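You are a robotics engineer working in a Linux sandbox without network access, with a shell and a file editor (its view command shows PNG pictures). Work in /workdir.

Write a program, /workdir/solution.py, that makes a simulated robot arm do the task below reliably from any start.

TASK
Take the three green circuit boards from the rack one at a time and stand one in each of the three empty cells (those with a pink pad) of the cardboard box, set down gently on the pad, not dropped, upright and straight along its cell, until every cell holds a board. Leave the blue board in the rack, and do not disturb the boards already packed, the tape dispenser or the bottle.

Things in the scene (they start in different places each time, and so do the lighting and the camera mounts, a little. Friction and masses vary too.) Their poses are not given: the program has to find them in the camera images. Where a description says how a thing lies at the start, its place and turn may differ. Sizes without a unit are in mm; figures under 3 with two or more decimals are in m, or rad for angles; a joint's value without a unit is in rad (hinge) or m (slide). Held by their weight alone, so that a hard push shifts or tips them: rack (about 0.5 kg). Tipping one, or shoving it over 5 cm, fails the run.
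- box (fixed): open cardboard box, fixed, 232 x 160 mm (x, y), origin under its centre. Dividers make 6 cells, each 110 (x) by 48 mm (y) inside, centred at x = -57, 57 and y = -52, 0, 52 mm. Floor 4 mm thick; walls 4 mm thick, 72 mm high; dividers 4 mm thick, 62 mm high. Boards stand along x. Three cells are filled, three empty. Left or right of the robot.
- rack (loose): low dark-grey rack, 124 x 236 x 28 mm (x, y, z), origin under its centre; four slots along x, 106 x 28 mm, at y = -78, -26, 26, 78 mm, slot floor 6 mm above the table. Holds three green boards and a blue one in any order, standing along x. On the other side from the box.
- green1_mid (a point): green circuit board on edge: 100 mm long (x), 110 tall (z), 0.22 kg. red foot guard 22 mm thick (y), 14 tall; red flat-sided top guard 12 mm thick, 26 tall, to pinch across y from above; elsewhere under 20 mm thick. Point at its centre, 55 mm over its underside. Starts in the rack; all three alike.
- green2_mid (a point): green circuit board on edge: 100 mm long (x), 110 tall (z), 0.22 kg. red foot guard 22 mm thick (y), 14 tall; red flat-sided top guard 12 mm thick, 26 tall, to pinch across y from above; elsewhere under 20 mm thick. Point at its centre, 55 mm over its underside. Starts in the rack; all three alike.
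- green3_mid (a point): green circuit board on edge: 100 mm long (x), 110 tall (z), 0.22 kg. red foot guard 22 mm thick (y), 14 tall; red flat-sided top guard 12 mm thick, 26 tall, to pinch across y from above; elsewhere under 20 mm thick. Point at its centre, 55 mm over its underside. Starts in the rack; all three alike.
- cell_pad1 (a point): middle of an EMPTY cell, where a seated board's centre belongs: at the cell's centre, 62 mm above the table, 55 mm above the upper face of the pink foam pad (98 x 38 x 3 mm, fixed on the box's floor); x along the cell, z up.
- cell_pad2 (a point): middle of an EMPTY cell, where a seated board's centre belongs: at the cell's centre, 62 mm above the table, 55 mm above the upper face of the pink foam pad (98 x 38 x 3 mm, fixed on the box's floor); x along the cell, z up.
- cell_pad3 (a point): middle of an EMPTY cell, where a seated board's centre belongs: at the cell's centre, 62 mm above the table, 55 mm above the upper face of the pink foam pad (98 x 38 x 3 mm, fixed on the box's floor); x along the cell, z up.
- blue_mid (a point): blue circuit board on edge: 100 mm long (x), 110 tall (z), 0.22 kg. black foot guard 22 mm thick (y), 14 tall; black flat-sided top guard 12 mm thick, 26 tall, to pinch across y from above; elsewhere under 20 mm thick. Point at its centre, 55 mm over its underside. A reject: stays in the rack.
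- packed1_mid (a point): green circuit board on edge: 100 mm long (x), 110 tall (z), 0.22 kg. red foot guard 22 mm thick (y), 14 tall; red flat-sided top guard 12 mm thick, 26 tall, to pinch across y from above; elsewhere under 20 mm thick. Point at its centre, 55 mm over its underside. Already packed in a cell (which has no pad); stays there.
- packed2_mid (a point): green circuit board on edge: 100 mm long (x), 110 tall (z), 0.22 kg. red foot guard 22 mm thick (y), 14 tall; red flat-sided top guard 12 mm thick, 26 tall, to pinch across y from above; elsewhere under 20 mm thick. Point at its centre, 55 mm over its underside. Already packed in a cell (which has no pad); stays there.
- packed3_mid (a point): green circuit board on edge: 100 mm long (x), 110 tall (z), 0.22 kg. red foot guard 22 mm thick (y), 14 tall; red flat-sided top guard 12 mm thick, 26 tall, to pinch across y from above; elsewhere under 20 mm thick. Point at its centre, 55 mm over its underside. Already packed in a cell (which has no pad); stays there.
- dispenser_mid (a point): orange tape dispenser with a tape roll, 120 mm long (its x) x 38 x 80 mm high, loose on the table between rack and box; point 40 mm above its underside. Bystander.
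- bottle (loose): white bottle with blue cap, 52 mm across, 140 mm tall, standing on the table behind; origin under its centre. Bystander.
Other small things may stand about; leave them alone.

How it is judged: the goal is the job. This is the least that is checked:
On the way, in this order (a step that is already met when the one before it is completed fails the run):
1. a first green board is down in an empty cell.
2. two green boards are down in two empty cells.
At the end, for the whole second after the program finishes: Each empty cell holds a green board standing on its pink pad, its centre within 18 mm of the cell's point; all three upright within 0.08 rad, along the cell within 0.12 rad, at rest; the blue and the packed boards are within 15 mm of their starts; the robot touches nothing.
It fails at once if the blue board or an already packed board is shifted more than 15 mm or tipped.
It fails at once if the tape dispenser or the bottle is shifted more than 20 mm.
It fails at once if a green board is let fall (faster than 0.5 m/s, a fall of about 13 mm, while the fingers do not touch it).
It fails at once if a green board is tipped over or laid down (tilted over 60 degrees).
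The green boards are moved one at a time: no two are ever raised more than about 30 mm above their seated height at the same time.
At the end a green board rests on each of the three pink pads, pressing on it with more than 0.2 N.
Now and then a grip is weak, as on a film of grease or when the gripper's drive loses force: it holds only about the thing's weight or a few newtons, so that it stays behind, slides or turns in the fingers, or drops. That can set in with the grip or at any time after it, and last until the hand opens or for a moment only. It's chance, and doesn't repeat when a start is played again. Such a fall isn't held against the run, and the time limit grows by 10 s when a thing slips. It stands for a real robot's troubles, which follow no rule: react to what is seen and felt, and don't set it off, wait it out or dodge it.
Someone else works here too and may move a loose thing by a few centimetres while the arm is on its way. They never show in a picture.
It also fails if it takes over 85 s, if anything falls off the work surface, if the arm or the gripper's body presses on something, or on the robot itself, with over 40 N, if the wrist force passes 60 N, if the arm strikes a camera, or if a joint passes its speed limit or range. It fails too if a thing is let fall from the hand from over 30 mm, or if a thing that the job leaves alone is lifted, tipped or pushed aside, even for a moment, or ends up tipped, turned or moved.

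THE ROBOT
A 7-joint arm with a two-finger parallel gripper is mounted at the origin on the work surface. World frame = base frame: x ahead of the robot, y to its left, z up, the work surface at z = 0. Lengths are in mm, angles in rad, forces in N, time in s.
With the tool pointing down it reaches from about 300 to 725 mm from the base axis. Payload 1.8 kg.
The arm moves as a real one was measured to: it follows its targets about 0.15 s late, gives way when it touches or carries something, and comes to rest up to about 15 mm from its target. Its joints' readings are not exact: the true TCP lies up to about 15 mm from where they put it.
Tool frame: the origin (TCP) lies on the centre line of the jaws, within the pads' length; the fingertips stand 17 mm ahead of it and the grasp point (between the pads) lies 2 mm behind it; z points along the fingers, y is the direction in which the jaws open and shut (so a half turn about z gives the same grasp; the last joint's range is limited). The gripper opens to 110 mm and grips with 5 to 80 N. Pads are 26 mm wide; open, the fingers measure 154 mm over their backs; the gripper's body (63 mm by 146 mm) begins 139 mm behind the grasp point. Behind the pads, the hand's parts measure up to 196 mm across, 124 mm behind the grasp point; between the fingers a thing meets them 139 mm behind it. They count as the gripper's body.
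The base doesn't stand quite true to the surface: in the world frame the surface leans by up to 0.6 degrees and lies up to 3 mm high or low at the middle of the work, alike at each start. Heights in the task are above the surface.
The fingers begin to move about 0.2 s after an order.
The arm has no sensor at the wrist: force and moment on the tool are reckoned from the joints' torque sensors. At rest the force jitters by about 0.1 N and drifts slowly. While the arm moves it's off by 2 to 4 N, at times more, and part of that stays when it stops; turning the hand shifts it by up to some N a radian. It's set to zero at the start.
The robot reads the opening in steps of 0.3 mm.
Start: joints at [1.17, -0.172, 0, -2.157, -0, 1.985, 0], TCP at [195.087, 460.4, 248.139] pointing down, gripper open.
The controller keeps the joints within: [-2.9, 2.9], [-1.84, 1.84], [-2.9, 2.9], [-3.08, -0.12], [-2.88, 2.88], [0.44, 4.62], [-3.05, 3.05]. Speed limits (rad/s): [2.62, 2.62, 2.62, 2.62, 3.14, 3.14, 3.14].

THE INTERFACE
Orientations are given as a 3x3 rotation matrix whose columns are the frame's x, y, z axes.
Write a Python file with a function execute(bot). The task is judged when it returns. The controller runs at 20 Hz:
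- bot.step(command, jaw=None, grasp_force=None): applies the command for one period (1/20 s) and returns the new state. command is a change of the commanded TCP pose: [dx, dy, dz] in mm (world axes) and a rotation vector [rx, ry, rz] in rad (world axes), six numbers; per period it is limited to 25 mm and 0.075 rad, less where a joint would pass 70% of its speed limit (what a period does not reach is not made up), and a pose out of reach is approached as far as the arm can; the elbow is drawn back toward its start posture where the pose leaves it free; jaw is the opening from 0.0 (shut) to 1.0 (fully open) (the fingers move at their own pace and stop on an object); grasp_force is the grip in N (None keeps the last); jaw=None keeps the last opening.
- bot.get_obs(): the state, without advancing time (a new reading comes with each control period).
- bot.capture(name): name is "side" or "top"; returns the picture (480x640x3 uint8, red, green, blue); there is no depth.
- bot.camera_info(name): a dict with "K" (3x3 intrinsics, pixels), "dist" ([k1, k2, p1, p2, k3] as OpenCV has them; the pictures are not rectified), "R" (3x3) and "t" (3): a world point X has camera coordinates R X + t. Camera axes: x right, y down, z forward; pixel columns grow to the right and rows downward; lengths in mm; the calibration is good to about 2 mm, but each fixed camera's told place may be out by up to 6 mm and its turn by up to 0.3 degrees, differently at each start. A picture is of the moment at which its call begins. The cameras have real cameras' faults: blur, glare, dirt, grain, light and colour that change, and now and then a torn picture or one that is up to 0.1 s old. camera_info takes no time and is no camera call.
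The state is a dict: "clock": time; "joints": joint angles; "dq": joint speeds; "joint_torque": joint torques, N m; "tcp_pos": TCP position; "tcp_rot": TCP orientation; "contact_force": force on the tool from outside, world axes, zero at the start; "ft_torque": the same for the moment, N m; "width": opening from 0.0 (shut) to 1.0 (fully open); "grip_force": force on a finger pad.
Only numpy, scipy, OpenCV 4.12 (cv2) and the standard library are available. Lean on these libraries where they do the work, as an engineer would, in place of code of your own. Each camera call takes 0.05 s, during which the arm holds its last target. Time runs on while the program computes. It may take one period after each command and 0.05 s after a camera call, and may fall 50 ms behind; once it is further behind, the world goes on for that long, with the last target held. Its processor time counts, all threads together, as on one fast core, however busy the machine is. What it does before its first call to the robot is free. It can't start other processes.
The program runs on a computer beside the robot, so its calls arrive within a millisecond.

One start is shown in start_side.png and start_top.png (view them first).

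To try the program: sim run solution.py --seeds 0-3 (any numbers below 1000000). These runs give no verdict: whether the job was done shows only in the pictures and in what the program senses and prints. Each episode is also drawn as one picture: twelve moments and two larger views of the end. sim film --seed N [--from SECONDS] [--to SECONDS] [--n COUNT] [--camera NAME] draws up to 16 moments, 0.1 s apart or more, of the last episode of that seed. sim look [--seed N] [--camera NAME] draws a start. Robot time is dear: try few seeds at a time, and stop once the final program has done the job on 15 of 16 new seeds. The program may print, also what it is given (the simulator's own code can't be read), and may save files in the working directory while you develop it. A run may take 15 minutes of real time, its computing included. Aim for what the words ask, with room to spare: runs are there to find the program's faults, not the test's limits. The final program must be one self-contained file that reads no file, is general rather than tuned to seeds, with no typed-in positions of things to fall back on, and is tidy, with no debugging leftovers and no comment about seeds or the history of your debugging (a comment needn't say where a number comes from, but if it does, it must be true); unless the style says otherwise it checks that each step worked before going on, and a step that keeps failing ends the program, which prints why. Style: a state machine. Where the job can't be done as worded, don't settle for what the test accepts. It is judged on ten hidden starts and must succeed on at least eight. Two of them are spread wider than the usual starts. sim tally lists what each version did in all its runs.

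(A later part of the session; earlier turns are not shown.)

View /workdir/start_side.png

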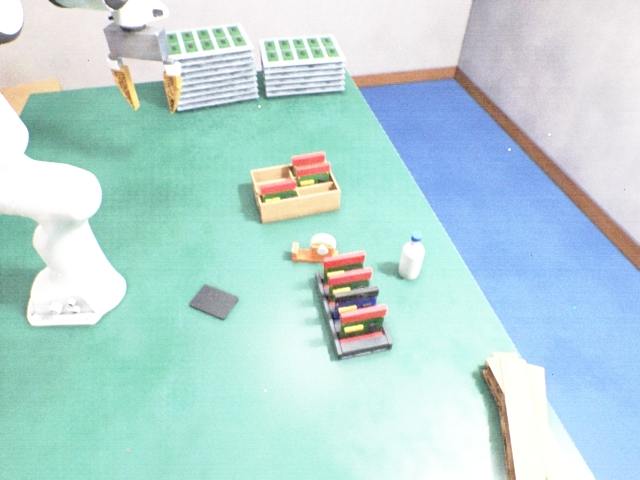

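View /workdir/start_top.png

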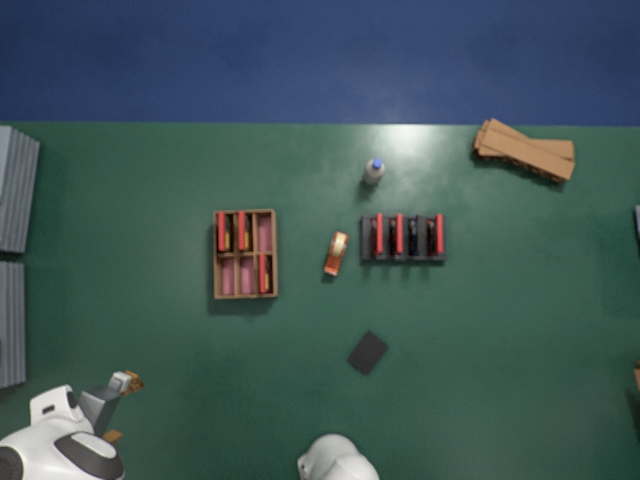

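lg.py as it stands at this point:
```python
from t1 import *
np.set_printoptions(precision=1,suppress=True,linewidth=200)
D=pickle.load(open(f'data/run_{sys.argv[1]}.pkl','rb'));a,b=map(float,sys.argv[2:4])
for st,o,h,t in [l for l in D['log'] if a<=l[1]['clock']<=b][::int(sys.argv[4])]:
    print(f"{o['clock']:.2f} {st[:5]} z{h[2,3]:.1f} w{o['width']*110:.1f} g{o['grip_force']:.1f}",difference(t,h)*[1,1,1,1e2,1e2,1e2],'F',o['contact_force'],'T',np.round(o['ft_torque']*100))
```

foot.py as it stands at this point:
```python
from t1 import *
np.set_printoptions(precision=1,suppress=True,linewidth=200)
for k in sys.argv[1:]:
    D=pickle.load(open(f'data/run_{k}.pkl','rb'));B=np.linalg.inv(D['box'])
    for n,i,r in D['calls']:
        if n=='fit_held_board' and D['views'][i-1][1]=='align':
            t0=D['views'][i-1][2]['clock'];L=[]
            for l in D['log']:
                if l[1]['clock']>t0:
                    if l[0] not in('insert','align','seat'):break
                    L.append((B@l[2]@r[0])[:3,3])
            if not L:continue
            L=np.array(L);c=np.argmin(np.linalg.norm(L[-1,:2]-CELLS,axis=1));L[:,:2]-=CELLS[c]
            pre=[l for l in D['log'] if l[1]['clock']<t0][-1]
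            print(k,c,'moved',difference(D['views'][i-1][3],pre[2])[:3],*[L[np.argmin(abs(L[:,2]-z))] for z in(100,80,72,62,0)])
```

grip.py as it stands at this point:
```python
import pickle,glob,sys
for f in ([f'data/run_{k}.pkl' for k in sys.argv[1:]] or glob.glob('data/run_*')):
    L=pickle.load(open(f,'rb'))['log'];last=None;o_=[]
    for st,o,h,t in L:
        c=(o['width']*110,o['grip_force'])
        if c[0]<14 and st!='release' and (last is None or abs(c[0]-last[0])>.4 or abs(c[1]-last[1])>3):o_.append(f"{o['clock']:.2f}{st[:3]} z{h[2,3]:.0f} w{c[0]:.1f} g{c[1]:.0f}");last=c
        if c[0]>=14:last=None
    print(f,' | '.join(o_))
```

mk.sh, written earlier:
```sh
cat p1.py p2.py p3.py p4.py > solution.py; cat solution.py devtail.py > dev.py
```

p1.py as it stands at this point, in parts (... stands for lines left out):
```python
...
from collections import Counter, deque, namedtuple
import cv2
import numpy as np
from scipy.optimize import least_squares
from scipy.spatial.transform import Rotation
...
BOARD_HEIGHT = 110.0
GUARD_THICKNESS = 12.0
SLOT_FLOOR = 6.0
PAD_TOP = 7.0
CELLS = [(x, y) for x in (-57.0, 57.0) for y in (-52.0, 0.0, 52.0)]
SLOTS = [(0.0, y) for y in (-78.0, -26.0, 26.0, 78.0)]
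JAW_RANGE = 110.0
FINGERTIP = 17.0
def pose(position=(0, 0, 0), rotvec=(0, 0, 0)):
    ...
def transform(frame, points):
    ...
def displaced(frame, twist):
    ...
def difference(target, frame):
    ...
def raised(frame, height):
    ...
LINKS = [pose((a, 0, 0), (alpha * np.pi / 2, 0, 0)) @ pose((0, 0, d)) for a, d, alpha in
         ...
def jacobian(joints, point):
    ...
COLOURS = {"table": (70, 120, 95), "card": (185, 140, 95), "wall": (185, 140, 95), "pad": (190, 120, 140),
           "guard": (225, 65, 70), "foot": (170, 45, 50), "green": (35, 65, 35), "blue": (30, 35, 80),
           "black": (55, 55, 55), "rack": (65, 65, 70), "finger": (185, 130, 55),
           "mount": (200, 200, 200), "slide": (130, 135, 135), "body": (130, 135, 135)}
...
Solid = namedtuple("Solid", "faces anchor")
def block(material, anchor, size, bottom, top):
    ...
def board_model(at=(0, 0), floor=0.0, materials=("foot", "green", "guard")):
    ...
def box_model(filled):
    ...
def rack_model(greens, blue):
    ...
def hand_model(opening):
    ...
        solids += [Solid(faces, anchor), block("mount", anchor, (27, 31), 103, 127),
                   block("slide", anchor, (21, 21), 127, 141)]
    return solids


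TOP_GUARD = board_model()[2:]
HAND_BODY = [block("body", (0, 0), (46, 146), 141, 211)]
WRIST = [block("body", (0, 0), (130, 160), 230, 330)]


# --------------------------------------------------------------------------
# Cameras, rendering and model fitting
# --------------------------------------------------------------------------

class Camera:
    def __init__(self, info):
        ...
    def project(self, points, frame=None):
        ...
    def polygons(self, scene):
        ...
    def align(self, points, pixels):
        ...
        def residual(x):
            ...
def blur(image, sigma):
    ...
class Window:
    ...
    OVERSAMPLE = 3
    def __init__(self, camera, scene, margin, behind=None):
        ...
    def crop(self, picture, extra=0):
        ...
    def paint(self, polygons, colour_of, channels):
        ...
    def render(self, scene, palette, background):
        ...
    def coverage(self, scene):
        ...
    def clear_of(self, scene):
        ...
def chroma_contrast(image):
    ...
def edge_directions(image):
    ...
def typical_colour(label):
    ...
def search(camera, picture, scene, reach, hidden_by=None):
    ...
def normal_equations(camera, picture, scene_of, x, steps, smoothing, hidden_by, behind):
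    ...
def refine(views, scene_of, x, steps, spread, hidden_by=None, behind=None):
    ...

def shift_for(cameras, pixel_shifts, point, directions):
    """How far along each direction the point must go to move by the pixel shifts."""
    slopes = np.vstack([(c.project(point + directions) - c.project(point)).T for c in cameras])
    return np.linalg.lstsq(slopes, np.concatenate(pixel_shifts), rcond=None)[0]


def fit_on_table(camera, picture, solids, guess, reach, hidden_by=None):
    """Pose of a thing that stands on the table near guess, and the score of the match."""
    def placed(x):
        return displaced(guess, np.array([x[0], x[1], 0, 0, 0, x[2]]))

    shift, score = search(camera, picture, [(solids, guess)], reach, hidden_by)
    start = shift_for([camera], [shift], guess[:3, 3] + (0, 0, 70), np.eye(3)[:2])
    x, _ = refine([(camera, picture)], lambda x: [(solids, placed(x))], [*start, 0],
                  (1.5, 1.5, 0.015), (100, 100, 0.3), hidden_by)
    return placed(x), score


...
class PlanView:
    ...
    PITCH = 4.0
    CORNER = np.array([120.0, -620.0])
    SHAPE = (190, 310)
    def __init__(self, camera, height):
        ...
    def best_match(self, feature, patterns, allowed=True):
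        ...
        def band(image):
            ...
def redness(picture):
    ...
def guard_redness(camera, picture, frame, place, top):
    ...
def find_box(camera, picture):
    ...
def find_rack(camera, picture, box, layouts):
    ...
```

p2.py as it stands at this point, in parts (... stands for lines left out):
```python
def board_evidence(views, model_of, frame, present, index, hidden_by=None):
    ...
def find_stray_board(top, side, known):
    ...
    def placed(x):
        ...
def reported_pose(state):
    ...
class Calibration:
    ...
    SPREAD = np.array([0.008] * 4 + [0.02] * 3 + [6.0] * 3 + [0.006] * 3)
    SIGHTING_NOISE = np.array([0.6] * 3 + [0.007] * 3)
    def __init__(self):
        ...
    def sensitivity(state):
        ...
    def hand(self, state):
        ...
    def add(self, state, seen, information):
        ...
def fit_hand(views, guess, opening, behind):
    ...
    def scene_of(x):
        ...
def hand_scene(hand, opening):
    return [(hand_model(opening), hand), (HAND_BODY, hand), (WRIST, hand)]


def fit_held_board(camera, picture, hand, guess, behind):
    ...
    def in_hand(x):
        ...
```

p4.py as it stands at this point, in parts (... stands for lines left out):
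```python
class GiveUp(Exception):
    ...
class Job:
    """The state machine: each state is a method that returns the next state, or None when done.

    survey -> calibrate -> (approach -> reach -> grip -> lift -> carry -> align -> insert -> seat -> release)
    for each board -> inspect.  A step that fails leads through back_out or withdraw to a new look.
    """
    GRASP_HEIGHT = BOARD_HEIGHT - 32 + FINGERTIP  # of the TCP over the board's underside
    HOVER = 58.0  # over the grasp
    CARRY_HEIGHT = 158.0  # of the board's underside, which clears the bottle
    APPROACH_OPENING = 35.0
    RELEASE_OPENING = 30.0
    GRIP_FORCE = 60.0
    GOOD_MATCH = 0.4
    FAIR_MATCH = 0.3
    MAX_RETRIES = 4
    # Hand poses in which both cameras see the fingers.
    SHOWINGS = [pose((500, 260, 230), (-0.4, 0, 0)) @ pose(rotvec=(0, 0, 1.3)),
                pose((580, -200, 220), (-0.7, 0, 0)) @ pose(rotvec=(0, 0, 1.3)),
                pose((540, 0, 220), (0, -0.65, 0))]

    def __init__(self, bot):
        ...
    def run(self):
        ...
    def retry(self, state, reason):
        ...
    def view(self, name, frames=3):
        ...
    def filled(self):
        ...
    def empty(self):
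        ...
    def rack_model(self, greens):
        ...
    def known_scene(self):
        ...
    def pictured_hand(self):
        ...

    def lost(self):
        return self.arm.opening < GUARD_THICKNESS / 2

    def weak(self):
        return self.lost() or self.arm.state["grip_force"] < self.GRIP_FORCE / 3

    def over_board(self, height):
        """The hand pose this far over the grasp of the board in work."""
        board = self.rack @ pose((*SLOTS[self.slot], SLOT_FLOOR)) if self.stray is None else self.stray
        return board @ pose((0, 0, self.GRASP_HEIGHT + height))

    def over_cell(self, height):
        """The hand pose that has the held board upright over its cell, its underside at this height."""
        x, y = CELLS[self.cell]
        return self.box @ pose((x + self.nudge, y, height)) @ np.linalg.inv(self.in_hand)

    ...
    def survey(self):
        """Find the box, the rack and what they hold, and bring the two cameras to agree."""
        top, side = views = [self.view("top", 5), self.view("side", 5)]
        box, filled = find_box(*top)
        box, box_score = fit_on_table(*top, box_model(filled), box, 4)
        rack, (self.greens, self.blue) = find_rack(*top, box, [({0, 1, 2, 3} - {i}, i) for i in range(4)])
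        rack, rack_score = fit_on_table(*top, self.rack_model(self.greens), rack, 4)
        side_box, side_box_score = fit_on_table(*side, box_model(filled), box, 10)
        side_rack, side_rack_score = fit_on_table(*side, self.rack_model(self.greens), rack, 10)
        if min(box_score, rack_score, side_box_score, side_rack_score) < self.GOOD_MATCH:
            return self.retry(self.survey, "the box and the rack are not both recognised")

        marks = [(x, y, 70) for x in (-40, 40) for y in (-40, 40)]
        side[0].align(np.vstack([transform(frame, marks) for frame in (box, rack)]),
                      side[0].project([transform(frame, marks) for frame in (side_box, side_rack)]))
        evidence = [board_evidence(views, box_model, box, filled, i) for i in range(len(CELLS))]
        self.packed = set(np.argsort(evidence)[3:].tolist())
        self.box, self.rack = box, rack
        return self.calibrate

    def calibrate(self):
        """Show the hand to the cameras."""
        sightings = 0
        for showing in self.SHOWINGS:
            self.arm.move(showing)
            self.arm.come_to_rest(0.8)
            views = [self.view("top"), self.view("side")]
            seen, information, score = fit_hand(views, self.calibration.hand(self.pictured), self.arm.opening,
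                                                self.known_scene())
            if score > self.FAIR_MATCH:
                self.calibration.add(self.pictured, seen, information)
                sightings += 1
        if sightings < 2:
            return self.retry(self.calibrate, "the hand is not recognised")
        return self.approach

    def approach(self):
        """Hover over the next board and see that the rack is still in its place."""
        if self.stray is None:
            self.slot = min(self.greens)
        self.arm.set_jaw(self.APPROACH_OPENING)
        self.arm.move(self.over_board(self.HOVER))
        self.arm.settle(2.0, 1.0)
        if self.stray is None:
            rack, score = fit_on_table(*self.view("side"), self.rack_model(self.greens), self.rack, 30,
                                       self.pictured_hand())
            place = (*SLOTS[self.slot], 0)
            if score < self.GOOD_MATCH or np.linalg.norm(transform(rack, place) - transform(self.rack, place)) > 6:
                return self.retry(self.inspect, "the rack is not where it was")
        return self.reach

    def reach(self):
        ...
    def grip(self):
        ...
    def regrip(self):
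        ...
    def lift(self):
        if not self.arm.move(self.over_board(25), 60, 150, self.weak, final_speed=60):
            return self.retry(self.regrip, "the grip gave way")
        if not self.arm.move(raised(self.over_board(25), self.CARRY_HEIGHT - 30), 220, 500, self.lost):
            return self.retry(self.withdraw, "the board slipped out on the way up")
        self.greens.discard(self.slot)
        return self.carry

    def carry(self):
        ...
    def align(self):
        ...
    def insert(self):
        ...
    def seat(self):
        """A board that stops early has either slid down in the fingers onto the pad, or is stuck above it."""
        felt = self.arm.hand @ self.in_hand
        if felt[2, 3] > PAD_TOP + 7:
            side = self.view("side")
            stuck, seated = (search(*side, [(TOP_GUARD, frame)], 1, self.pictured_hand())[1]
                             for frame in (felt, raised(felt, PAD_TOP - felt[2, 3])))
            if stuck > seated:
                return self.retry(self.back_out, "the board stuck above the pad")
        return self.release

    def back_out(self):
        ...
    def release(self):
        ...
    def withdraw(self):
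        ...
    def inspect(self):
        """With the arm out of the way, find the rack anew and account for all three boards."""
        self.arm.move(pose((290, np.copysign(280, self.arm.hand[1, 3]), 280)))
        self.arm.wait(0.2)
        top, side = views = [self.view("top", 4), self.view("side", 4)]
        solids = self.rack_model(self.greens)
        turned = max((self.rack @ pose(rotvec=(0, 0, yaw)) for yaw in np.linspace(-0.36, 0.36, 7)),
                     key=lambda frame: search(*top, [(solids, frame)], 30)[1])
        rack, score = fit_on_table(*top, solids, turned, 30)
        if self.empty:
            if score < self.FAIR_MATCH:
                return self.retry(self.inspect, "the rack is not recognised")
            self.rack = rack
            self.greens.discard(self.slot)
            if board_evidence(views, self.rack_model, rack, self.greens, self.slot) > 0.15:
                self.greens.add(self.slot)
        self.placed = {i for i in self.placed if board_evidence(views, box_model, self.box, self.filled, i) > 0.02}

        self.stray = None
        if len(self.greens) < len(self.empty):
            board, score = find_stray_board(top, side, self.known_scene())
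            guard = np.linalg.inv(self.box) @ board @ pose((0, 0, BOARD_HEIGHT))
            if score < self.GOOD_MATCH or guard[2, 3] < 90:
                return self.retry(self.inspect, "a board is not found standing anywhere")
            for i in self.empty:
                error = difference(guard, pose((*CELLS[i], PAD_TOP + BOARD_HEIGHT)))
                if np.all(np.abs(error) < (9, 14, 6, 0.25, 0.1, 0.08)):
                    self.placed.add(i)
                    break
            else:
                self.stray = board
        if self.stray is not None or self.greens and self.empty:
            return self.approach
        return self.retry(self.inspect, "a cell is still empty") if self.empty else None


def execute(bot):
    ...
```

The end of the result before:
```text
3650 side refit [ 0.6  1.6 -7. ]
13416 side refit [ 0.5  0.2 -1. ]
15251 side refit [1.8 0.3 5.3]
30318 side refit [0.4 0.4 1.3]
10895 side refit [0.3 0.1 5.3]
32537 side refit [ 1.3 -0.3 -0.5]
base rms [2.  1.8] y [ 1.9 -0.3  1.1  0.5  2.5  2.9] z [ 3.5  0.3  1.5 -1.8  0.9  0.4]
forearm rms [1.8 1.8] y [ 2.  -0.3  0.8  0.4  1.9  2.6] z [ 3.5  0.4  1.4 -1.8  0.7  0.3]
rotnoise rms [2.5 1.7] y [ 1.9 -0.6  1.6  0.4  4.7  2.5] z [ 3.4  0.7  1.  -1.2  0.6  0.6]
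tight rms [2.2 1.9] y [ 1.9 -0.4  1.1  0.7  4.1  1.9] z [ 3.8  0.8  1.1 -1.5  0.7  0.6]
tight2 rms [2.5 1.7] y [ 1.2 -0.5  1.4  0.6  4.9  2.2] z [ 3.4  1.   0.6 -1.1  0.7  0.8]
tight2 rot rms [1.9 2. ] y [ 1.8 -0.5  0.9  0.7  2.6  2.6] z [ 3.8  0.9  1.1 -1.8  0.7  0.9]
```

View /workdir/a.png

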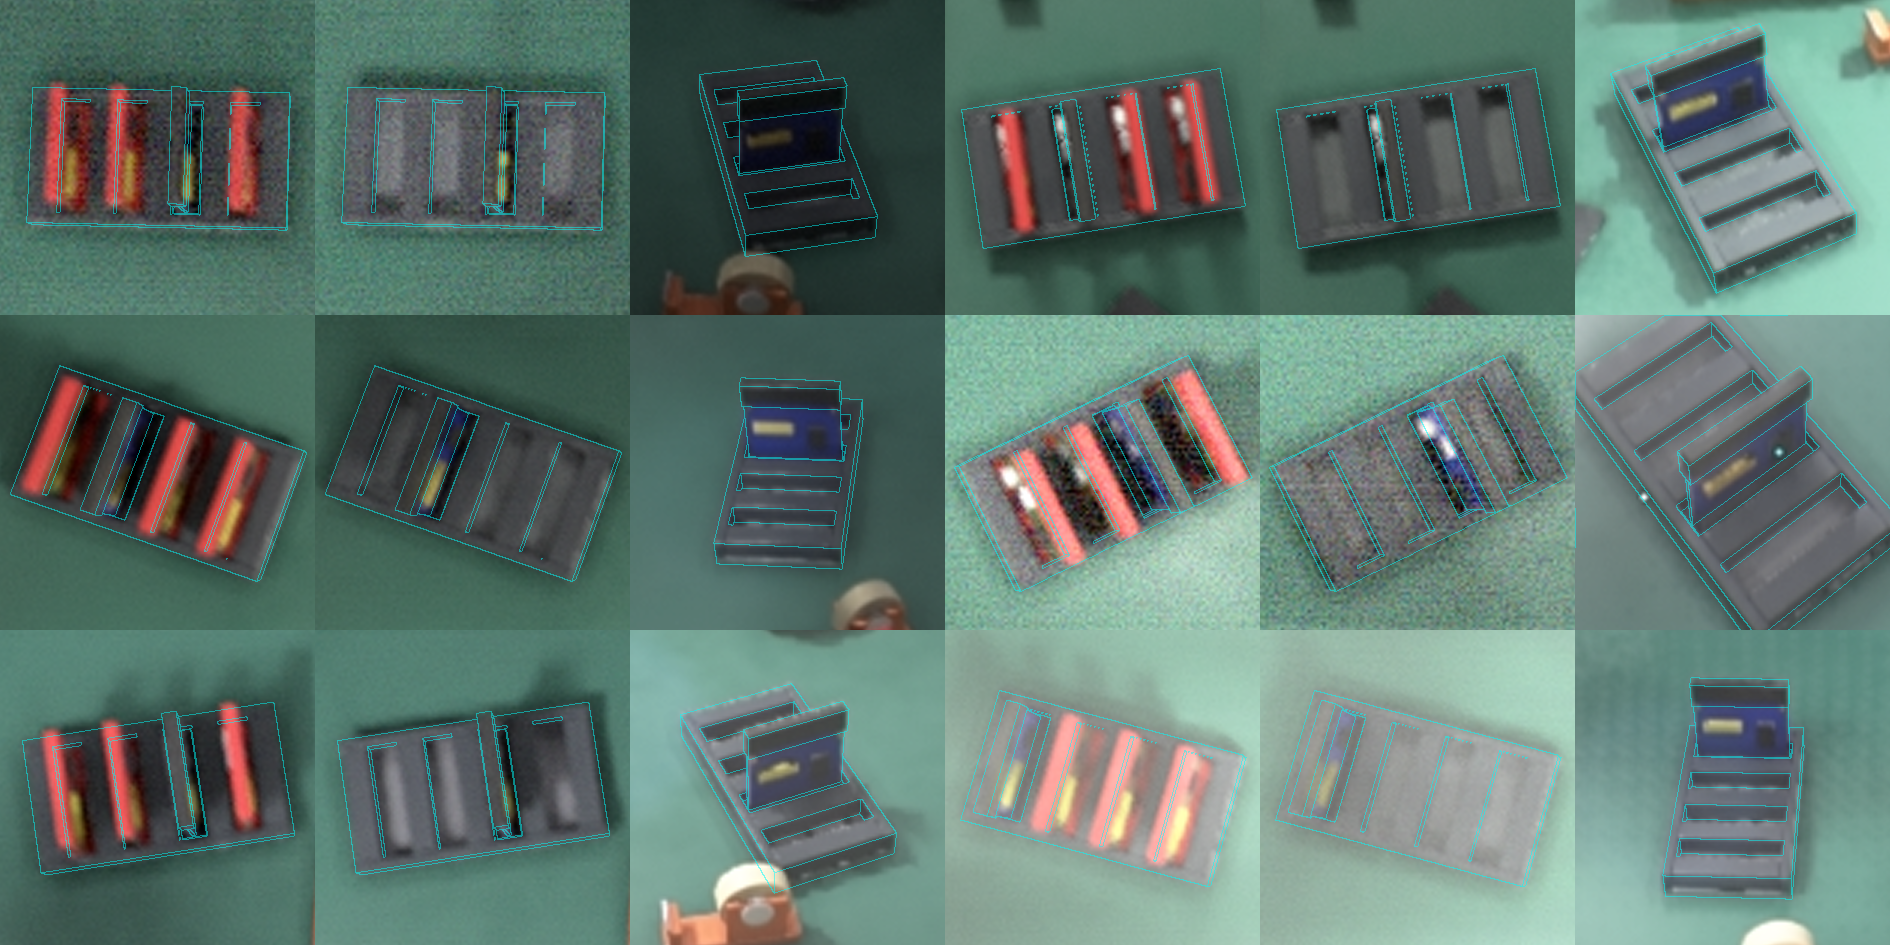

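```bash
cd /workdir; python3 - <<'E'
def ed(f,*pairs):
    s=open(f).read()
    for a,b in pairs:
        assert a in s,a
        s=s.replace(a,b)
    open(f,'w').write(s)
ed('p1.py',('WRIST = [block("body", (0, 0), (130, 160), 230, 330)]','WRIST = [block("body", (0, 0), (130, 160), 230, 330), block("body", (0, 0), (220, 400), 300, 420)]'),
('''def fit_on_table(camera, picture, solids, guess, reach, hidden_by=None):
    """Pose of a thing that stands on the table near guess, and the score of the match."""''','''def fit_on_table(views, solids, guess, reach, hidden_by=None):
    """Pose of a thing that stands on the table near guess, and the score of its match in the first view."""'''),
("    shift, score = search(camera, picture, [(solids, guess)]","    camera, picture = views[0]\n    shift, score = search(camera, picture, [(solids, guess)]"),
("refine([(camera, picture)], lambda x: [(solids, placed(x))], [*start, 0],\n                  (1.5, 1.5, 0.015), (100, 100, 0.3), hidden_by)","refine(views, lambda x: [(solids, placed(x))], [*start, 0], (1.5, 1.5, 0.015), (100, 100, 0.3), hidden_by)"))
ed('p2.py',("(HAND_BODY, hand), (WRIST, hand)]","(HAND_BODY, hand), (WRIST[:1], hand)]"))
ed('p4.py',("fit_on_table(*top, solids","fit_on_table(views, solids"),("fit_on_table(*top,","fit_on_table([top],"),("fit_on_table(*side,","fit_on_table([side],"),('fit_on_table(*self.view("side"),','fit_on_table([self.view("side")],'),
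("GRIP_FORCE = 60.0","GRIP_FORCE = 45.0"),("self.GRIP_FORCE / 3","0.3 * self.GRIP_FORCE"),("self.filled, i) > 0.02","self.filled, i) > 0"),
("if score > self.FAIR_MATCH:\n                self.cal","if score > self.FAIR_MATCH:\n                self.cal"),("FAIR_MATCH = 0.3","FAIR_MATCH = 0.27"),
('''    def over_board(self, height):
        """The hand pose this far over the grasp of the board in work."""
        board = self.rack @ pose((*SLOTS[self.slot], SLOT_FLOOR)) if self.stray is None else self.stray
        return board @ pose((0, 0, self.GRASP_HEIGHT + height))
''','''    def shows_at(self, board, rather_than):
        """Whether the side camera sees the gripped board at the one pose rather than at the other."""
        side = self.view("side")
        first, second = (search(*side, [(TOP_GUARD, frame)], 1, self.pictured_hand())[1]
                         for frame in (board, rather_than))
        return first > second

    @property
    def source(self):
        """Where the board in work stands before it is picked."""
        return self.rack @ pose((*SLOTS[self.slot], SLOT_FLOOR)) if self.stray is None else self.stray

    def over_board(self, height):
        """The hand pose this far over the grasp of the board in work."""
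        return self.source @ pose((0, 0, self.GRASP_HEIGHT + height))
'''),
('''        if not self.arm.move(self.over_board(25), 60, 150, self.weak, final_speed=60):
            return self.retry(self.regrip, "the grip gave way")
        if not self.arm.move(raised(self.over_board(25), self.CARRY_HEIGHT - 30), 220, 500, self.lost):
''','''        """Raise the board, checking while its foot is still in the slot that it comes along."""
        if not self.arm.move(self.over_board(self.FIRST_LIFT), 60, 200, self.weak):
            return self.retry(self.regrip, "the grip gave way")
        self.arm.settle(1.5, 0.2)
        if not self.shows_at(raised(self.source, self.FIRST_LIFT - 2), self.source) or self.weak():
            return self.retry(self.regrip, "the board stayed behind")
        if not self.arm.move(raised(self.over_board(0), self.CARRY_HEIGHT - self.source[2, 3]), 220, 400, self.lost):
'''),
("    CARRY_HEIGHT =","    FIRST_LIFT = 18.0\n    CARRY_HEIGHT ="),
('''        if felt[2, 3] > PAD_TOP + 7:
            side = self.view("side")
            stuck, seated = (search(*side, [(TOP_GUARD, frame)], 1, self.pictured_hand())[1]
                             for frame in (felt, raised(felt, PAD_TOP - felt[2, 3])))
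            if stuck > seated:
                return self.retry(self.back_out, "the board stuck above the pad")
''','''        early = min(felt[2, 3], self.arm.hand[2, 3] - self.GRASP_HEIGHT) > PAD_TOP + 7
        if early and self.shows_at(felt, raised(felt, PAD_TOP - felt[2, 3])):
            return self.retry(self.back_out, "the board stuck above the pad")
'''))
E
cat > faults.py <<'E'

_ex=execute
def execute(bot):
    key=int(abs(bot.camera_info('top')['t'][0])*1000);plan=PLANS[key];n=Counter();ov={'left':0,'kw':{},'fake':False}
    def hook(name):
        f=getattr(Job,name)
        def g(s):
            n[name]+=1;a=plan.get((name,n[name]))
            if a:
                print('INJECT',name,a)
                if a[0]=='rack':s.rack=s.rack@pose((a[1],a[2],0),(0,0,a[3]))
                if a[0]=='nudge':s.nudge=a[1]
                if a[0]=='weak':ov.update(left=10,kw=dict(jaw=0,grasp_force=5),fake=False,when=lambda z:True)
                if a[0]=='stay':ov.update(left=16,kw=dict(jaw=.13),fake=True,when=lambda z:True);s.arm.wait(.2)
                if a[0]=='drop':ov.update(left=5,kw=dict(jaw=.14),fake=False,when=lambda z:a[1]<z<a[2])
            return f(s)
        g.__name__=name;setattr(Job,name,g)
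    for k in {k for k,_ in plan}:hook(k)
    class B:
        def __getattr__(s,k):return getattr(bot,k)
        def step(s,c,**kw):
            on=ov['left']>0 and ov['when'](bot.get_obs()['tcp_pos'][2])
            if on:ov['left']-=1;kw=ov['kw'];ov['when']=lambda z:True
            o=dict(bot.step(c,**kw))
            if ov['fake'] and _cur[0]=='lift':o['grip_force']=45
            return o
    _ex(B())
E
sh mk.sh; cat dev.py faults.py > devf.py; cat >> devf.py <<'E'
PLANS={33863:{('approach',1):('rack',10,45,.15),('insert',1):('nudge',8),('lift',2):('weak',),('insert',3):('nudge',-8),('lift',4):('stay',)},
1769:{('lift',1):('drop',118,200),('insert',2):('drop',0,165),('approach',4):('rack',-30,-25,-.2)},
19084:{('insert',1):('drop',0,215),('lift',2):('drop',180,300)}}
E
sim run devf.py --seeds 1-3 | grep -v fit_hand
```

```text
seed 1: ran (13.32 s, 2.17 s of it while the program computed)
  peaks (forces smoothed over 0.04 s; joint_speed as a share of its limit): {'wrist_N': 2.5, 'joint_speed': 0.42}
  printed:
        cal [  1.    4.7   2.4  -2.2  29.3   5.9 -25.2  -6.    7.4   1.8  -3.9   4.9  -3.1] box [617.3 188.5] rack [ 472.1 -190.1]
    INJECT approach ('rack', 10, 45, 0.15)
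    Traceback (most recent call last):
      File "/workdir/devf.py", line 989, in execute
        _cur[0]=st.__name__;seq.append(f"{st.__name__[:4]}{bot.get_obs()['clock']:.1f}");st=st()
                                                                                            ~~^^
      File "/workdir/devf.py", line 1013, in g
        return f(s)
      File "/workdir/devf.py", line 802, in approach
        rack, score = fit_on_table([self.view("side")], self.rack_model(self.greens), self.rack, 30,
                      ~~~~~~~~~~~~^^^^^^^^^^^^^^^^^^^^^^^^^^^^^^^^^^^^^^^^^^^^^^^^^^^^^^^^^^^^^^^^^^
      File "/workdir/devf.py", line 967, in g
        r=f(*a,**k);_D['calls'].append((name,len(_D['views']),r));t=show(a,r)
                                                                    ~~~~^^^^^
      File "/workdir/devf.py", line 972, in <lambda>
        _wrap('fit_on_table',lambda a,r:_cur[0]!='survey' and f"{r[1]:.2f} {(difference(r[0],a[3])*_S)[[0,1,5]]}")
                                                                             ~~~~~~~~~~^^^^^^^^^^^
      File "/workdir/devf.py", line 51, in difference
        turn = Rotation.from_matrix(target[:3, :3] @ frame[:3, :3].T)
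                                                     ~~~~~^^^^^^^^
    TypeError: 'int' object is not subscriptable
    
    KEY 33863 surv0.0 cali1.8 appr10.1 [-17, 19, 15, 18, -15, -17]
seed 2: ran (12.73 s, 1.98 s of it while the program computed)
  peaks (forces smoothed over 0.04 s; joint_speed as a share of its limit): {'wrist_N': 2.03, 'joint_speed': 0.45}
  printed:
        cal [ -0.3   4.6   2.6   4.2  25.    4.7 -19.5   2.    1.9  -2.5  -1.3   2.3  -1.1] box [ 571.5 -227.3] rack [466.3 222.2]
    Traceback (most recent call last):
      File "/workdir/devf.py", line 989, in execute
        _cur[0]=st.__name__;seq.append(f"{st.__name__[:4]}{bot.get_obs()['clock']:.1f}");st=st()
                                                                                            ~~^^
      File "/workdir/devf.py", line 1013, in g
        return f(s)
      File "/workdir/devf.py", line 802, in approach
        rack, score = fit_on_table([self.view("side")], self.rack_model(self.greens), self.rack, 30,
                      ~~~~~~~~~~~~^^^^^^^^^^^^^^^^^^^^^^^^^^^^^^^^^^^^^^^^^^^^^^^^^^^^^^^^^^^^^^^^^^
      File "/workdir/devf.py", line 967, in g
        r=f(*a,**k);_D['calls'].append((name,len(_D['views']),r));t=show(a,r)
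                                                                    ~~~~^^^^^
      File "/workdir/devf.py", line 972, in <lambda>
        _wrap('fit_on_table',lambda a,r:_cur[0]!='survey' and f"{r[1]:.2f} {(difference(r[0],a[3])*_S)[[0,1,5]]}")
                                                                             ~~~~~~~~~~^^^^^^^^^^^
      File "/workdir/devf.py", line 51, in difference
        turn = Rotation.from_matrix(target[:3, :3] @ frame[:3, :3].T)
                                                     ~~~~~^^^^^^^^
    TypeError: 'int' object is not subscriptable
    
    KEY 1769 surv0.0 cali1.8 appr9.8 [18, 17, 6, -12, -11, -11]
seed 3: ran (13.17 s, 1.88 s of it while the program computed)
  peaks (forces smoothed over 0.04 s; joint_speed as a share of its limit): {'wrist_N': 2.2, 'joint_speed': 0.38}
  printed:
        cal [ -1.3   5.2   3.7   8.4  20.7  -4.  -15.5  -1.3  -2.9  -3.2  -4.5   0.7   0.7] box [482.6 231.9] rack [ 487.9 -295.7]
    Traceback (most recent call last):
      File "/workdir/devf.py", line 989, in execute
        _cur[0]=st.__name__;seq.append(f"{st.__name__[:4]}{bot.get_obs()['clock']:.1f}");st=st()
                                                                                            ~~^^
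      File "/workdir/devf.py", line 802, in approach
        rack, score = fit_on_table([self.view("side")], self.rack_model(self.greens), self.rack, 30,
                      ~~~~~~~~~~~~^^^^^^^^^^^^^^^^^^^^^^^^^^^^^^^^^^^^^^^^^^^^^^^^^^^^^^^^^^^^^^^^^^
      File "/workdir/devf.py", line 967, in g
        r=f(*a,**k);_D['calls'].append((name,len(_D['views']),r));t=show(a,r)
                                                                    ~~~~^^^^^
      File "/workdir/devf.py", line 972, in <lambda>
        _wrap('fit_on_table',lambda a,r:_cur[0]!='survey' and f"{r[1]:.2f} {(difference(r[0],a[3])*_S)[[0,1,5]]}")
                                                                             ~~~~~~~~~~^^^^^^^^^^^
      File "/workdir/devf.py", line 51, in difference
        turn = Rotation.from_matrix(target[:3, :3] @ frame[:3, :3].T)
                                                     ~~~~~^^^^^^^^
    TypeError: 'int' object is not subscriptable
    
    KEY 19084 surv0.0 cali1.8 appr9.6 [20, 13, -21, -11, -17, 21]
seed 1 drawn, picture: /workdir/pics/film_22_1.png
seed 2 drawn, picture: /workdir/pics/film_22_2.png
seed 3 drawn, picture: /workdir/pics/film_22_3.png
3 run
```

```bash
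cd /workdir; sed -i "/_wrap('fit_on_table'/s/a\[3\]/a[2]/" devtail.py; tail -3 devf.py > plans.py; sh mk.sh; cat dev.py faults.py plans.py > devf.py; sim run devf.py --seeds 1-3 | grep -v fit_hand
```

```text
seed 1: ran (77.45 s, 3.05 s of it while the program computed)
  peaks (forces smoothed over 0.04 s; joint_speed as a share of its limit): {'wrist_N': 12.64, 'joint_speed': 0.44}
  printed:
        cal [  1.    3.3   2.8  -3.1  30.4   5.1 -27.   -5.5   7.7   1.8  -2.6   4.7  -3.3] box [617.3 188.5] rack [ 472.1 -190.1]
    INJECT approach ('rack', 10, 45, 0.15)
        fit_on_table 0.43 [ -24.8  -38.3 -159.8]
    11.5 s: the rack is not where it was
        fit_on_table 0.73 [-25.  -38.3 -39.1]
        fit_on_table 0.76 [-1.1  0.3  9.1]
        fit_held_board 0.68 [  1.1  -0.1 -16.2]
    INJECT insert ('nudge', 8)
        fit_on_table 0.76 [-0.4  0.1  0.3]
    INJECT lift ('weak',)
    32.5 s: the grip gave way
        fit_held_board 0.67 [ 0.2  1.  -6.9]
        fit_on_table 0.74 [-0.1 -0.1 -1.8]
    INJECT lift ('stay',)
    49.0 s: the board stayed behind
        fit_on_table 0.74 [-0.2  0.4 -0.8]
        fit_on_table 0.73 [ 0.2 -0.2 -1.5]
        fit_held_board 0.55 [-0.8 -0.1  0.9]
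    INJECT insert ('nudge', -8)
    63.1 s: the board caught on the cell's rim
        fit_held_board 0.54 [  1.    1.  -12.1]
    66.8 s: the board caught on the cell's rim
        fit_held_board 0.54 [-0.5 -0.4 13.1]
        fit_on_table 0.68 [-0.  -0.4 -0.2]
    DONE
    KEY 33863 surv0.0 cali1.7 appr9.9 insp11.8 appr13.7 reac15.4 grip16.8 inse22.6 seat26.4 rele26.4 appr28.0 reac30.5 grip31.9 regr32.5 grip33.1 inse38.4 seat42.3 rele42.3 appr43.9 reac46.1 grip47.5 regr49.1 with49.4 insp50.8 appr52.8 reac54.9 grip56.3 inse61.0 back63.1 inse64.8 back66.8 inse68.5 seat72.2 rele72.2 insp73.8 [-17, 19, 15, 18, -15, -17, 26, 6, 9, 63, 14, 8, 11, 12, 13, 8]
seed 2: ran (56.79 s, 2.69 s of it while the program computed)
  peaks (forces smoothed over 0.04 s; joint_speed as a share of its limit): {'wrist_N': 8.27, 'joint_speed': 0.46}
  printed:
        cal [ -0.3   3.9   2.6   4.7  24.7   3.3 -19.4   2.3   1.8  -2.8  -1.5   1.6  -1.1] box [ 571.5 -227.3] rack [466.3 222.2]
        fit_on_table 0.75 [-0.3  0.1  9.2]
    INJECT lift ('drop', 118, 200)
        fit_held_board 0.74 [ -0.4 -17.6 -15. ]
        fit_on_table 0.76 [-0.1  0.2  3.8]
        fit_held_board 0.76 [  1.9   5.2 -16.1]
    INJECT insert ('drop', 0, 165)
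    34.7 s: the board slipped out over its cell
        fit_on_table 0.72 [-0.1 -0.3  1.9]
        find_stray_board 0.83 [ 631.1 -240.1    7.8   16.7    1.5 -321.7]
        fit_on_table 0.79 [ 0.1 -0.  -0.5]
        fit_held_board 0.73 [-1.7  6.5 10.1]
        fit_on_table 0.59 [-0.4 -0.6  0. ]
    DONE
    KEY 1769 surv0.0 cali1.7 appr9.6 reac11.3 grip12.6 inse17.6 seat21.1 rele21.1 appr22.7 reac24.9 grip26.2 inse32.1 with34.7 insp36.0 appr38.5 reac41.1 grip42.4 inse47.8 seat51.7 rele51.7 insp53.3 [18, 17, 6, -12, -11, -11, 5, -36, 8, 3, 10, 10, 9]
seed 3: ran (41.22 s, 6.07 s of it while the program computed)
  peaks (forces smoothed over 0.04 s; joint_speed as a share of its limit): {'wrist_N': 3.91, 'joint_speed': 0.4}
  printed:
        cal [ -1.4   5.7   3.7   8.8  20.7  -4.4 -15.8  -1.5  -2.9  -3.   -4.7   1.1   0.7] box [482.6 231.9] rack [ 487.9 -295.7]
        fit_on_table 0.75 [-1.6  0.4 -0.5]
        fit_held_board 0.82 [-4.3  3.8 13.3]
    INJECT insert ('drop', 0, 215)
    21.1 s: the board slipped out over its cell
        fit_on_table 0.74 [-0.4  0.8 -9.3]
        find_stray_board 0.81 [417.5 269.6   6.4 -52.2  43.5  58.3]
        fit_on_table 0.75 [-0.1  0.3 -7.3]
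    INJECT lift ('drop', 180, 300)
    31.4 s: the board slipped out on the way to its cell
        fit_on_table 0.49 [ -4.7  -9.7 -32.7]
        find_stray_board 0.62 [ 537.7 -190.4  -41.2  223.  -103.2 -377.5]
    33.2 s: a board is not found standing anywhere
        fit_on_table 0.49 [ 0.7  0.9 -0.1]
        find_stray_board 0.60 [ 536.9 -193.8  -41.5  184.5 -102.2 -384.5]
    34.6 s: a board is not found standing anywhere
        fit_on_table 0.49 [-0.5 -1.5 -2.9]
        find_stray_board 0.65 [ 536.1 -188.8  -40.8  239.3  -87.2 -369.3]
    36.0 s: a board is not found standing anywhere
        fit_on_table 0.49 [0.3 1.1 1.5]
        find_stray_board 0.63 [ 535.7 -192.   -41.1  203.3  -88.2 -374.7]
    37.4 s: a board is not found standing anywhere
        fit_on_table 0.48 [-0.6 -1.6 -0.7]
        find_stray_board 0.64 [ 537.7 -187.2  -41.   258.1  -98.9 -372.1]
    GIVEUP time after time, a board is not found standing anywhere
    KEY 19084 surv0.0 cali1.6 appr9.5 reac11.7 grip13.1 inse19.3 with21.1 insp22.0 appr24.0 reac26.9 grip28.3 with31.6 insp32.0 insp34.3 insp35.8 insp37.1 insp38.5 [20, 13, -21, -11, -17, 21, -23, -2, 13, -1, 13, -2, 13, -1, 13, -1, 13]
seed 1 drawn, picture: /workdir/pics/film_25_1.png
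seed 2 drawn, picture: /workdir/pics/film_25_2.png
seed 3 drawn, picture: /workdir/pics/film_25_3.png
3 run
```

View /workdir/pics/film_25_3.png

```bash
cd /workdir; python3 lg.py 33863 48 50 2; python3 lg.py 33863 62.7 63.2 1; python3 lg.py 33863 66.4 66.9 1;python3 foot.py 33863; python3 lg.py 19084 29.5 31.6 2; python3 grip.py 33863 1769 19084
```

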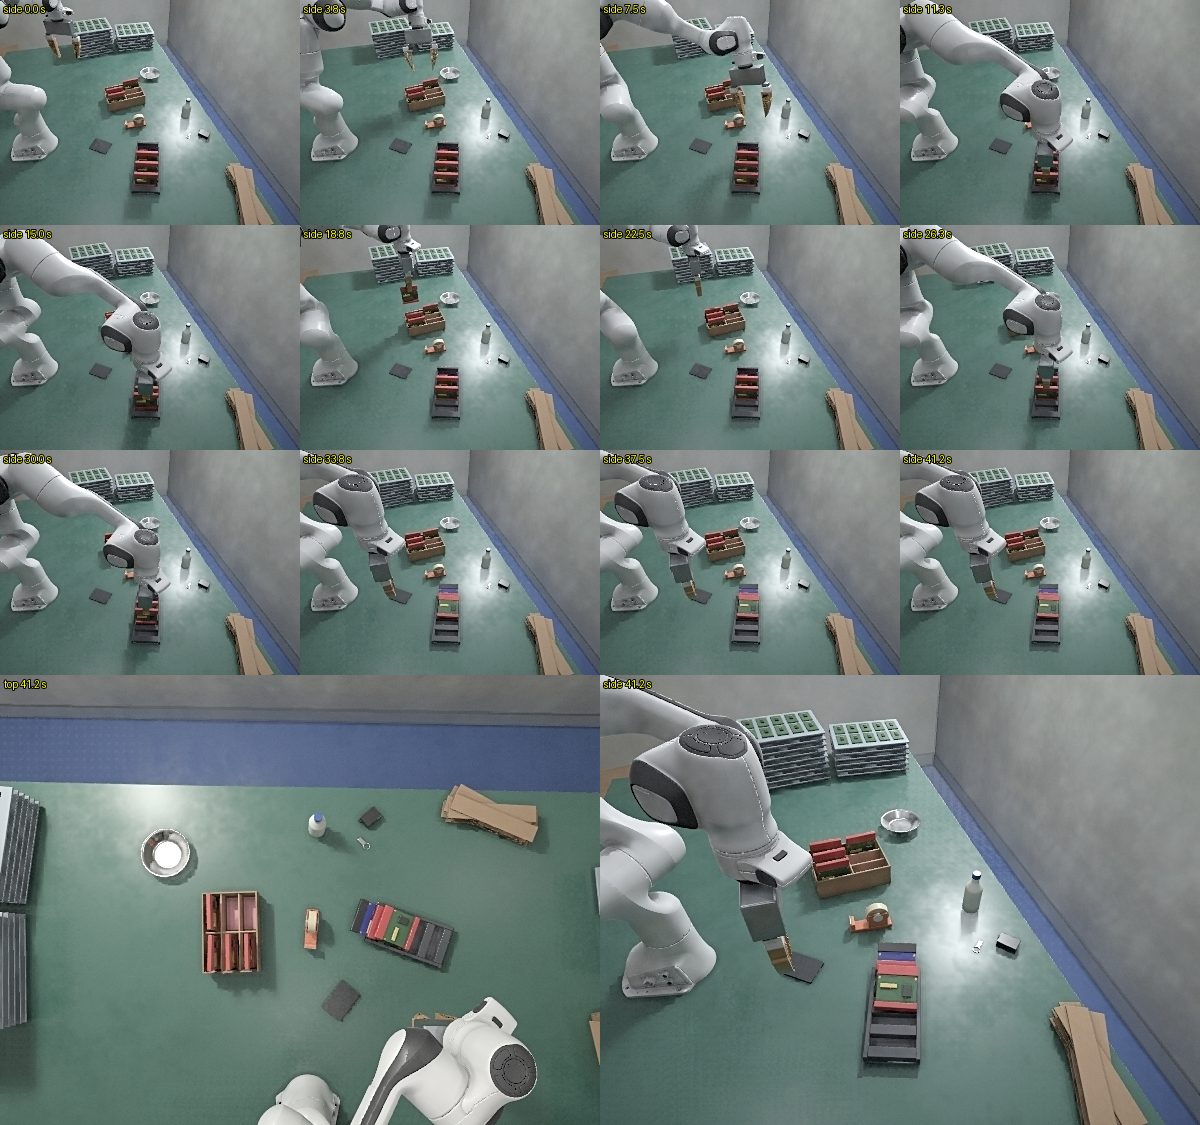

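```text
48.00 grip z99.8 w9.5 g45.0 [-0.9  0.   1.2 -0.1  0.1  0. ] F [-4.2  0.7  0.8] T [  5.  22. -13.]
48.10 lift z99.8 w9.5 g45.0 [-0.8  0.   1.2 -0.1  0.1  0. ] F [-4.3  0.8  1.1] T [  4.  25. -12.]
48.20 lift z99.8 w9.5 g45.0 [-0.8  0.1  1.2 -0.2  0.1  0. ] F [-4.2  0.6  1.4] T [  2.  27. -11.]
48.30 lift z99.8 w13.8 g45.0 [-0.9 -0.1  1.2 -0.2  0.1 -0. ] F [-3.7  0.9  0.3] T [  8.  10. -12.]
48.40 lift z100.2 w14.3 g45.0 [-1.1 -0.4  2.3 -0.2  0.2 -0.1] F [-3.8  1.1 -0.4] T [  9.  13. -13.]
48.50 lift z103.1 w14.3 g45.0 [-2.7 -0.5  2.9 -0.2  0.4 -0.1] F [-3.6  1.  -0.8] T [ 6. 18. -9.]
48.60 lift z108.2 w14.3 g45.0 [-3.9 -0.2  3.  -0.1  0.5 -0.3] F [-3.8  1.  -0.7] T [  4.  16. -10.]
48.70 lift z113.7 w14.3 g45.0 [-4.1 -0.   1.5 -0.1  0.5 -0.5] F [-3.8  1.5 -0.5] T [ 7. 15. -9.]
48.80 lift z118.2 w14.3 g45.0 [-3.2 -0.1 -0.2 -0.   0.4 -0.6] F [-3.2  1.1 -0.3] T [ 6. 13. -9.]
48.90 lift z120.8 w14.3 g45.0 [-2.  -0.1 -1.8 -0.1  0.3 -0.6] F [-3.3  1.2  0.4] T [10. 11. -8.]
49.00 lift z121.5 w14.3 g45.0 [-1.2 -0.3 -2.5 -0.1  0.1 -0.6] F [-3.1  0.9  0.6] T [  8.   7. -10.]
49.25 regri z121.5 w8.3 g45.0 [-0.9  0.1 -2.5 -0.1  0.  -0.6] F [-2.6  0.6  0.7] T [  4.  -7. -10.]
49.35 regri z121.1 w8.3 g45.0 [-0.6  0.4 -4.4 -0.1  0.  -0.5] F [-4.1  0.8  8.8] T [ 18.  45. -11.]
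49.45 withd z120.9 w8.3 g45.0 [-0.6  0.4 -8.9 -0.1  0.1 -0.4] F [-5.2  0.8 12.9] T [ 18.  81. -10.]
49.55 withd z120.9 w8.3 g45.0 [-0.6  0.4 -8.9 -0.1  0.1 -0.4] F [-5.1  0.9 12.7] T [ 21.  77. -10.]
49.65 withd z120.5 w17.5 g0.0 [-0.4  0.3 -8.5 -0.1  0.1 -0.3] F [-2.7  0.5  2.4] T [  1.  -3. -12.]
49.75 withd z114.7 w32.7 g0.0 [ 2.7 -0.4 -2.7 -0.1 -0.3 -0.3] F [-3.  -0.8  0.8] T [  2.   5. -19.]
49.85 withd z110.2 w34.7 g0.0 [ 4.4 -0.9  1.8 -0.2 -0.5 -0.3] F [-3.  -0.8  0.5] T [ -3.   3. -20.]
49.95 withd z109.9 w35.0 g0.0 [ 4.  -1.   3.1 -0.2 -0.5 -0.3] F [-3.7 -0.7  0.3] T [  3.  15. -21.]
62.70 inser z170.3 w9.5 g45.0 [ 0.4  1.  -1.   0.4  0.4 -0.6] F [-1.4 -0.1 -2.2] T [ 8.  6. -1.]
62.75 inser z168.0 w9.5 g45.0 [ 0.2  1.  -0.9  0.4  0.3 -0.6] F [-1.  -0.2 -2.9] T [ 7. 11. -1.]
62.80 inser z166.1 w9.5 g45.0 [-0.6  0.7 -1.3  0.3  0.5 -0.5] F [ 0.3 -0.3  1.2] T [12. -1. -7.]
62.85 inser z165.5 w9.5 g45.0 [-1.6  0.4 -2.9  0.3  0.7 -0.5] F [ 0.  -0.7  3. ] T [ 5. 34. -8.]
62.90 inser z165.3 w9.5 g45.0 [-1.8  0.4 -5.   0.3  0.8 -0.5] F [-0.5 -0.7  3.3] T [-2. 45. -6.]
62.95 inser z165.3 w9.5 g45.0 [-1.8  0.4 -7.2  0.3  0.8 -0.4] F [-0.3 -0.5  3.8] T [ 2. 42. -7.]
63.00 inser z165.2 w9.5 g45.0 [-1.8  0.4 -7.1  0.3  0.8 -0.4] F [-0.2 -0.6  3.8] T [ 2. 45. -8.]
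63.05 inser z165.2 w9.5 g45.0 [-1.9  0.4 -7.1  0.3  0.8 -0.4] F [-0.3 -0.6  3.9] T [ 2. 46. -7.]
63.10 inser z165.2 w9.5 g45.0 [-1.9  0.4 -7.1  0.4  0.8 -0.4] F [-0.4 -0.6  3.9] T [ 3. 46. -6.]
63.15 back_ z165.2 w9.5 g45.0 [-1.9  0.4 -7.1  0.4  0.8 -0.4] F [-0.5 -0.5  3.9] T [ 5. 48. -4.]
63.20 back_ z165.2 w9.5 g45.0 [-1.9  0.4 -7.1  0.4  0.8 -0.4] F [-0.3 -0.4  4. ] T [ 7. 46. -7.]
66.40 inser z171.5 w9.5 g45.0 [ 0.2  0.3 -0.6  0.1  0.1 -0.1] F [-2.7 -0.2 -1.8] T [ 9.  4. -1.]
66.45 inser z169.2 w9.5 g45.0 [ 0.2  0.3 -0.5  0.1  0.1 -0.1] F [-3.  -0.1 -2.1] T [ 7.  6. -1.]
66.50 inser z166.9 w9.5 g45.0 [ 0.3  0.3 -0.5  0.1  0.1 -0.1] F [-2.7 -0.3 -2.1] T [ 7.  5. -2.]
66.55 inser z165.2 w9.5 g45.0 [-0.7  0.1 -1.   0.   0.4 -0. ] F [-1.4  0.6  2.3] T [13.  1.  3.]
66.60 inser z164.6 w9.5 g45.0 [-1.5 -0.1 -2.7 -0.   0.6 -0. ] F [-2.2  0.5  3.8] T [ 5. 29.  2.]
66.65 inser z164.5 w9.5 g45.0 [-1.6 -0.2 -4.8 -0.   0.6 -0. ] F [-2.3  0.6  4.4] T [ 1. 33.  4.]
66.70 inser z164.3 w9.5 g45.0 [-1.7 -0.2 -6.9 -0.   0.6 -0. ] F [-2.2  0.7  4.8] T [ 8. 33.  3.]
66.75 inser z164.2 w9.5 g45.0 [-1.9 -0.3 -6.8 -0.   0.7 -0. ] F [-2.3  0.8  5.2] T [ 7. 34.  4.]
66.80 inser z164.2 w9.5 g45.0 [-2.  -0.3 -6.7 -0.   0.7 -0. ] F [-2.4  0.8  5.2] T [ 5. 39.  4.]
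66.85 inser z164.1 w9.5 g45.0 [-2.  -0.3 -6.7 -0.   0.7 -0. ] F [-2.4  0.8  5.2] T [ 7. 42.  6.]
66.90 back_ z164.1 w9.5 g45.0 [-2.  -0.3 -6.7 -0.   0.7 -0. ] F [-2.5  0.8  5.3] T [ 6. 42.  5.]
33863 5 moved [ 0.1 -0.   0. ] [  6.5  -2.1 100.7] [ 7.1 -0.8 79.5] [ 7.2 -0.6 72.6] [ 7.4 -0.1 61.1] [7.4 0.1 8.2]
33863 4 moved [ 0.1 -0.2 -0.1] [ -0.8  -3.7 101.4] [-0.6 -2.3 80.3] [-0.6 -1.6 71.1] [-0.3 -1.1 61.9] [-0.2  0.1  6.5]
33863 0 moved [-0.   0.2 -0. ] [-10.1  -2.2 100.9] [-8.7 -1.5 79.8] [-8.3 -1.3 72.9] [-5.7 -1.5 70.1] [-5.7 -1.5 70.1]
33863 0 moved [-0.1 -0.  -0. ] [ -5.   -0.4 100.9] [-4.7 -0.3 79.6] [-4.8 -0.3 72.8] [-1.8 -0.5 70.1] [-1.8 -0.5 70.1]
33863 0 moved [-0.1 -0.  -0. ] [-1.6 -0.3 99.2] [-1.  -0.4 80.2] [-1.2 -0.2 71.2] [-1.2 -0.2 62.1] [-0.9 -0.   7.5]
29.53 lift z118.9 w9.7 g44.9 [-0.7  1.5  0.1  0.5 -0.3  1.1] F [ 0.4 -2.1 -3.8] T [-4.  4. -6.]
29.63 lift z119.5 w9.7 g44.9 [ 0.2  1.7 -0.5  0.3 -0.3  1.3] F [ 0.7 -1.9 -3.9] T [-3.  2. -4.]
29.88 lift z119.2 w9.7 g44.9 [ 0.3  0.9 -0.2  0.  -0.3  1.3] F [ 0.7 -1.7 -3.6] T [-5. -1. -5.]
29.98 lift z119.3 w9.7 g44.9 [ 0.1  0.7  2.7  0.  -0.3  1.2] F [ 0.8 -1.7 -4.1] T [-3. -2. -6.]
30.08 lift z121.9 w9.7 g44.9 [-0.   0.7  7.1  0.2 -0.3  0.9] F [ 0.4 -1.8 -4.7] T [-6.  2. -6.]
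30.18 lift z129.9 w9.7 g44.9 [-0.8  0.2 10.1  0.2 -0.2  0.6] F [ 0.1 -2.  -4.8] T [-6.  3. -8.]
30.28 lift z143.9 w9.7 g44.9 [-1.9 -0.  11.1  0.2  0.   0.3] F [ 0.5 -2.3 -5.5] T [-5.  3. -6.]
30.38 lift z162.8 w9.7 g44.9 [-2.6 -0.1 11.2  0.2  0.3  0. ] F [ 1.2 -2.3 -6.3] T [-4.  2. -7.]
30.48 lift z184.5 w9.7 g44.9 [-2.5 -0.3  9.1  0.2  0.6 -0.2] F [ 0.2 -2.9 -5.7] T [-7. 10. -9.]
30.58 lift z205.3 w9.7 g44.9 [-1.8 -0.8  5.2  0.2  0.8 -0.3] F [-0.7 -2.1 -4.5] T [-2. 17. -8.]
30.68 lift z222.1 w9.7 g44.9 [-0.8 -1.5  2.6  0.2  0.9 -0.5] F [-0.5 -1.7 -4.3] T [ 1. 17. -7.]
30.78 lift z235.3 w14.6 g0.0 [-0.5 -1.7  0.9  0.2  1.  -0.6] F [-0.5 -0.9 -1.5] T [ 5. 15. -3.]
30.88 lift z246.0 w15.2 g0.0 [-0.4 -1.3 -1.2  0.2  1.  -0.6] F [-0.3 -1.6 -0.1] T [-3.  9. -7.]
30.98 lift z253.0 w7.5 g0.0 [-0.1 -0.8 -2.4  0.2  0.7 -0.6] F [-0.4 -1.5 -0.2] T [-2.  6. -7.]
31.08 carry z256.5 w0.9 g0.0 [ 0.4 -0.7 -3.5  0.1  0.5 -0.5] F [-0.1 -1.6  0. ] T [-3. 11. -6.]
31.18 align z256.1 w0.6 g0.0 [ 0.4  0.3 -3.1  0.   0.3 -0.3] F [ 0.4 -1.8 -0.8] T [-4.  3. -5.]
31.28 align z255.1 w0.6 g0.0 [ 0.2 -1.6 -2.1 -0.   0.1 -0.3] F [-0.1 -1.4 -1.1] T [ 2.  6. -6.]
31.38 align z254.8 w0.6 g0.0 [ 0.2 -1.9 -1.8  0.  -0.  -0.3] F [ 0.1 -1.7 -1.1] T [-2.  4. -7.]
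data/run_33863.pkl 17.10gri z101 w10.9 g18 | 17.15gri z101 w9.7 g45 | 32.15gri z99 w10.9 g18 | 32.20gri z99 w9.5 g45 | 32.35gri z99 w10.0 g27 | 32.45lif z99 w11.5 g5 | 33.45gri z99 w10.6 g19 | 33.50gri z99 w9.5 g45 | 47.75gri z100 w10.9 g18 | 47.80gri z100 w9.5 g45 | 48.25lif z100 w12.6 g45 | 48.30lif z100 w13.8 g45 | 49.20reg z121 w8.3 g45 | 56.59gri z101 w10.9 g18 | 56.64gri z101 w9.5 g45
data/run_1769.pkl 12.93gri z100 w10.9 g18 | 12.98gri z100 w9.7 g45 | 14.43lif z124 w9.5 g45 | 26.53gri z100 w10.9 g18 | 26.58gri z100 w9.7 g45 | 34.18ins z150 w13.5 g0 | 34.43ins z141 w7.5 g0 | 34.48ins z139 w2.6 g0 | 34.53ins z137 w0.9 g0 | 34.58ins z135 w0.6 g8 | 34.63ins z135 w0.6 g1 | 34.98wit z135 w9.5 g2 | 42.71gri z99 w10.9 g18 | 42.76gri z99 w9.7 g45
data/run_19084.pkl 13.38gri z100 w10.9 g21 | 13.43gri z99 w9.7 g45 | 20.53ins z192 w13.5 g0 | 20.78ins z183 w7.5 g0 | 20.83ins z181 w2.6 g0 | 20.88ins z179 w0.9 g0 | 21.33wit z173 w9.5 g0 | 28.58gri z100 w10.9 g20 | 28.63gri z100 w9.7 g45 | 30.73lif z229 w13.5 g0 | 30.98lif z253 w7.5 g0 | 31.03car z255 w2.6 g0 | 31.08car z257 w0.9 g0 | 31.83wit z255 w9.5 g0
```

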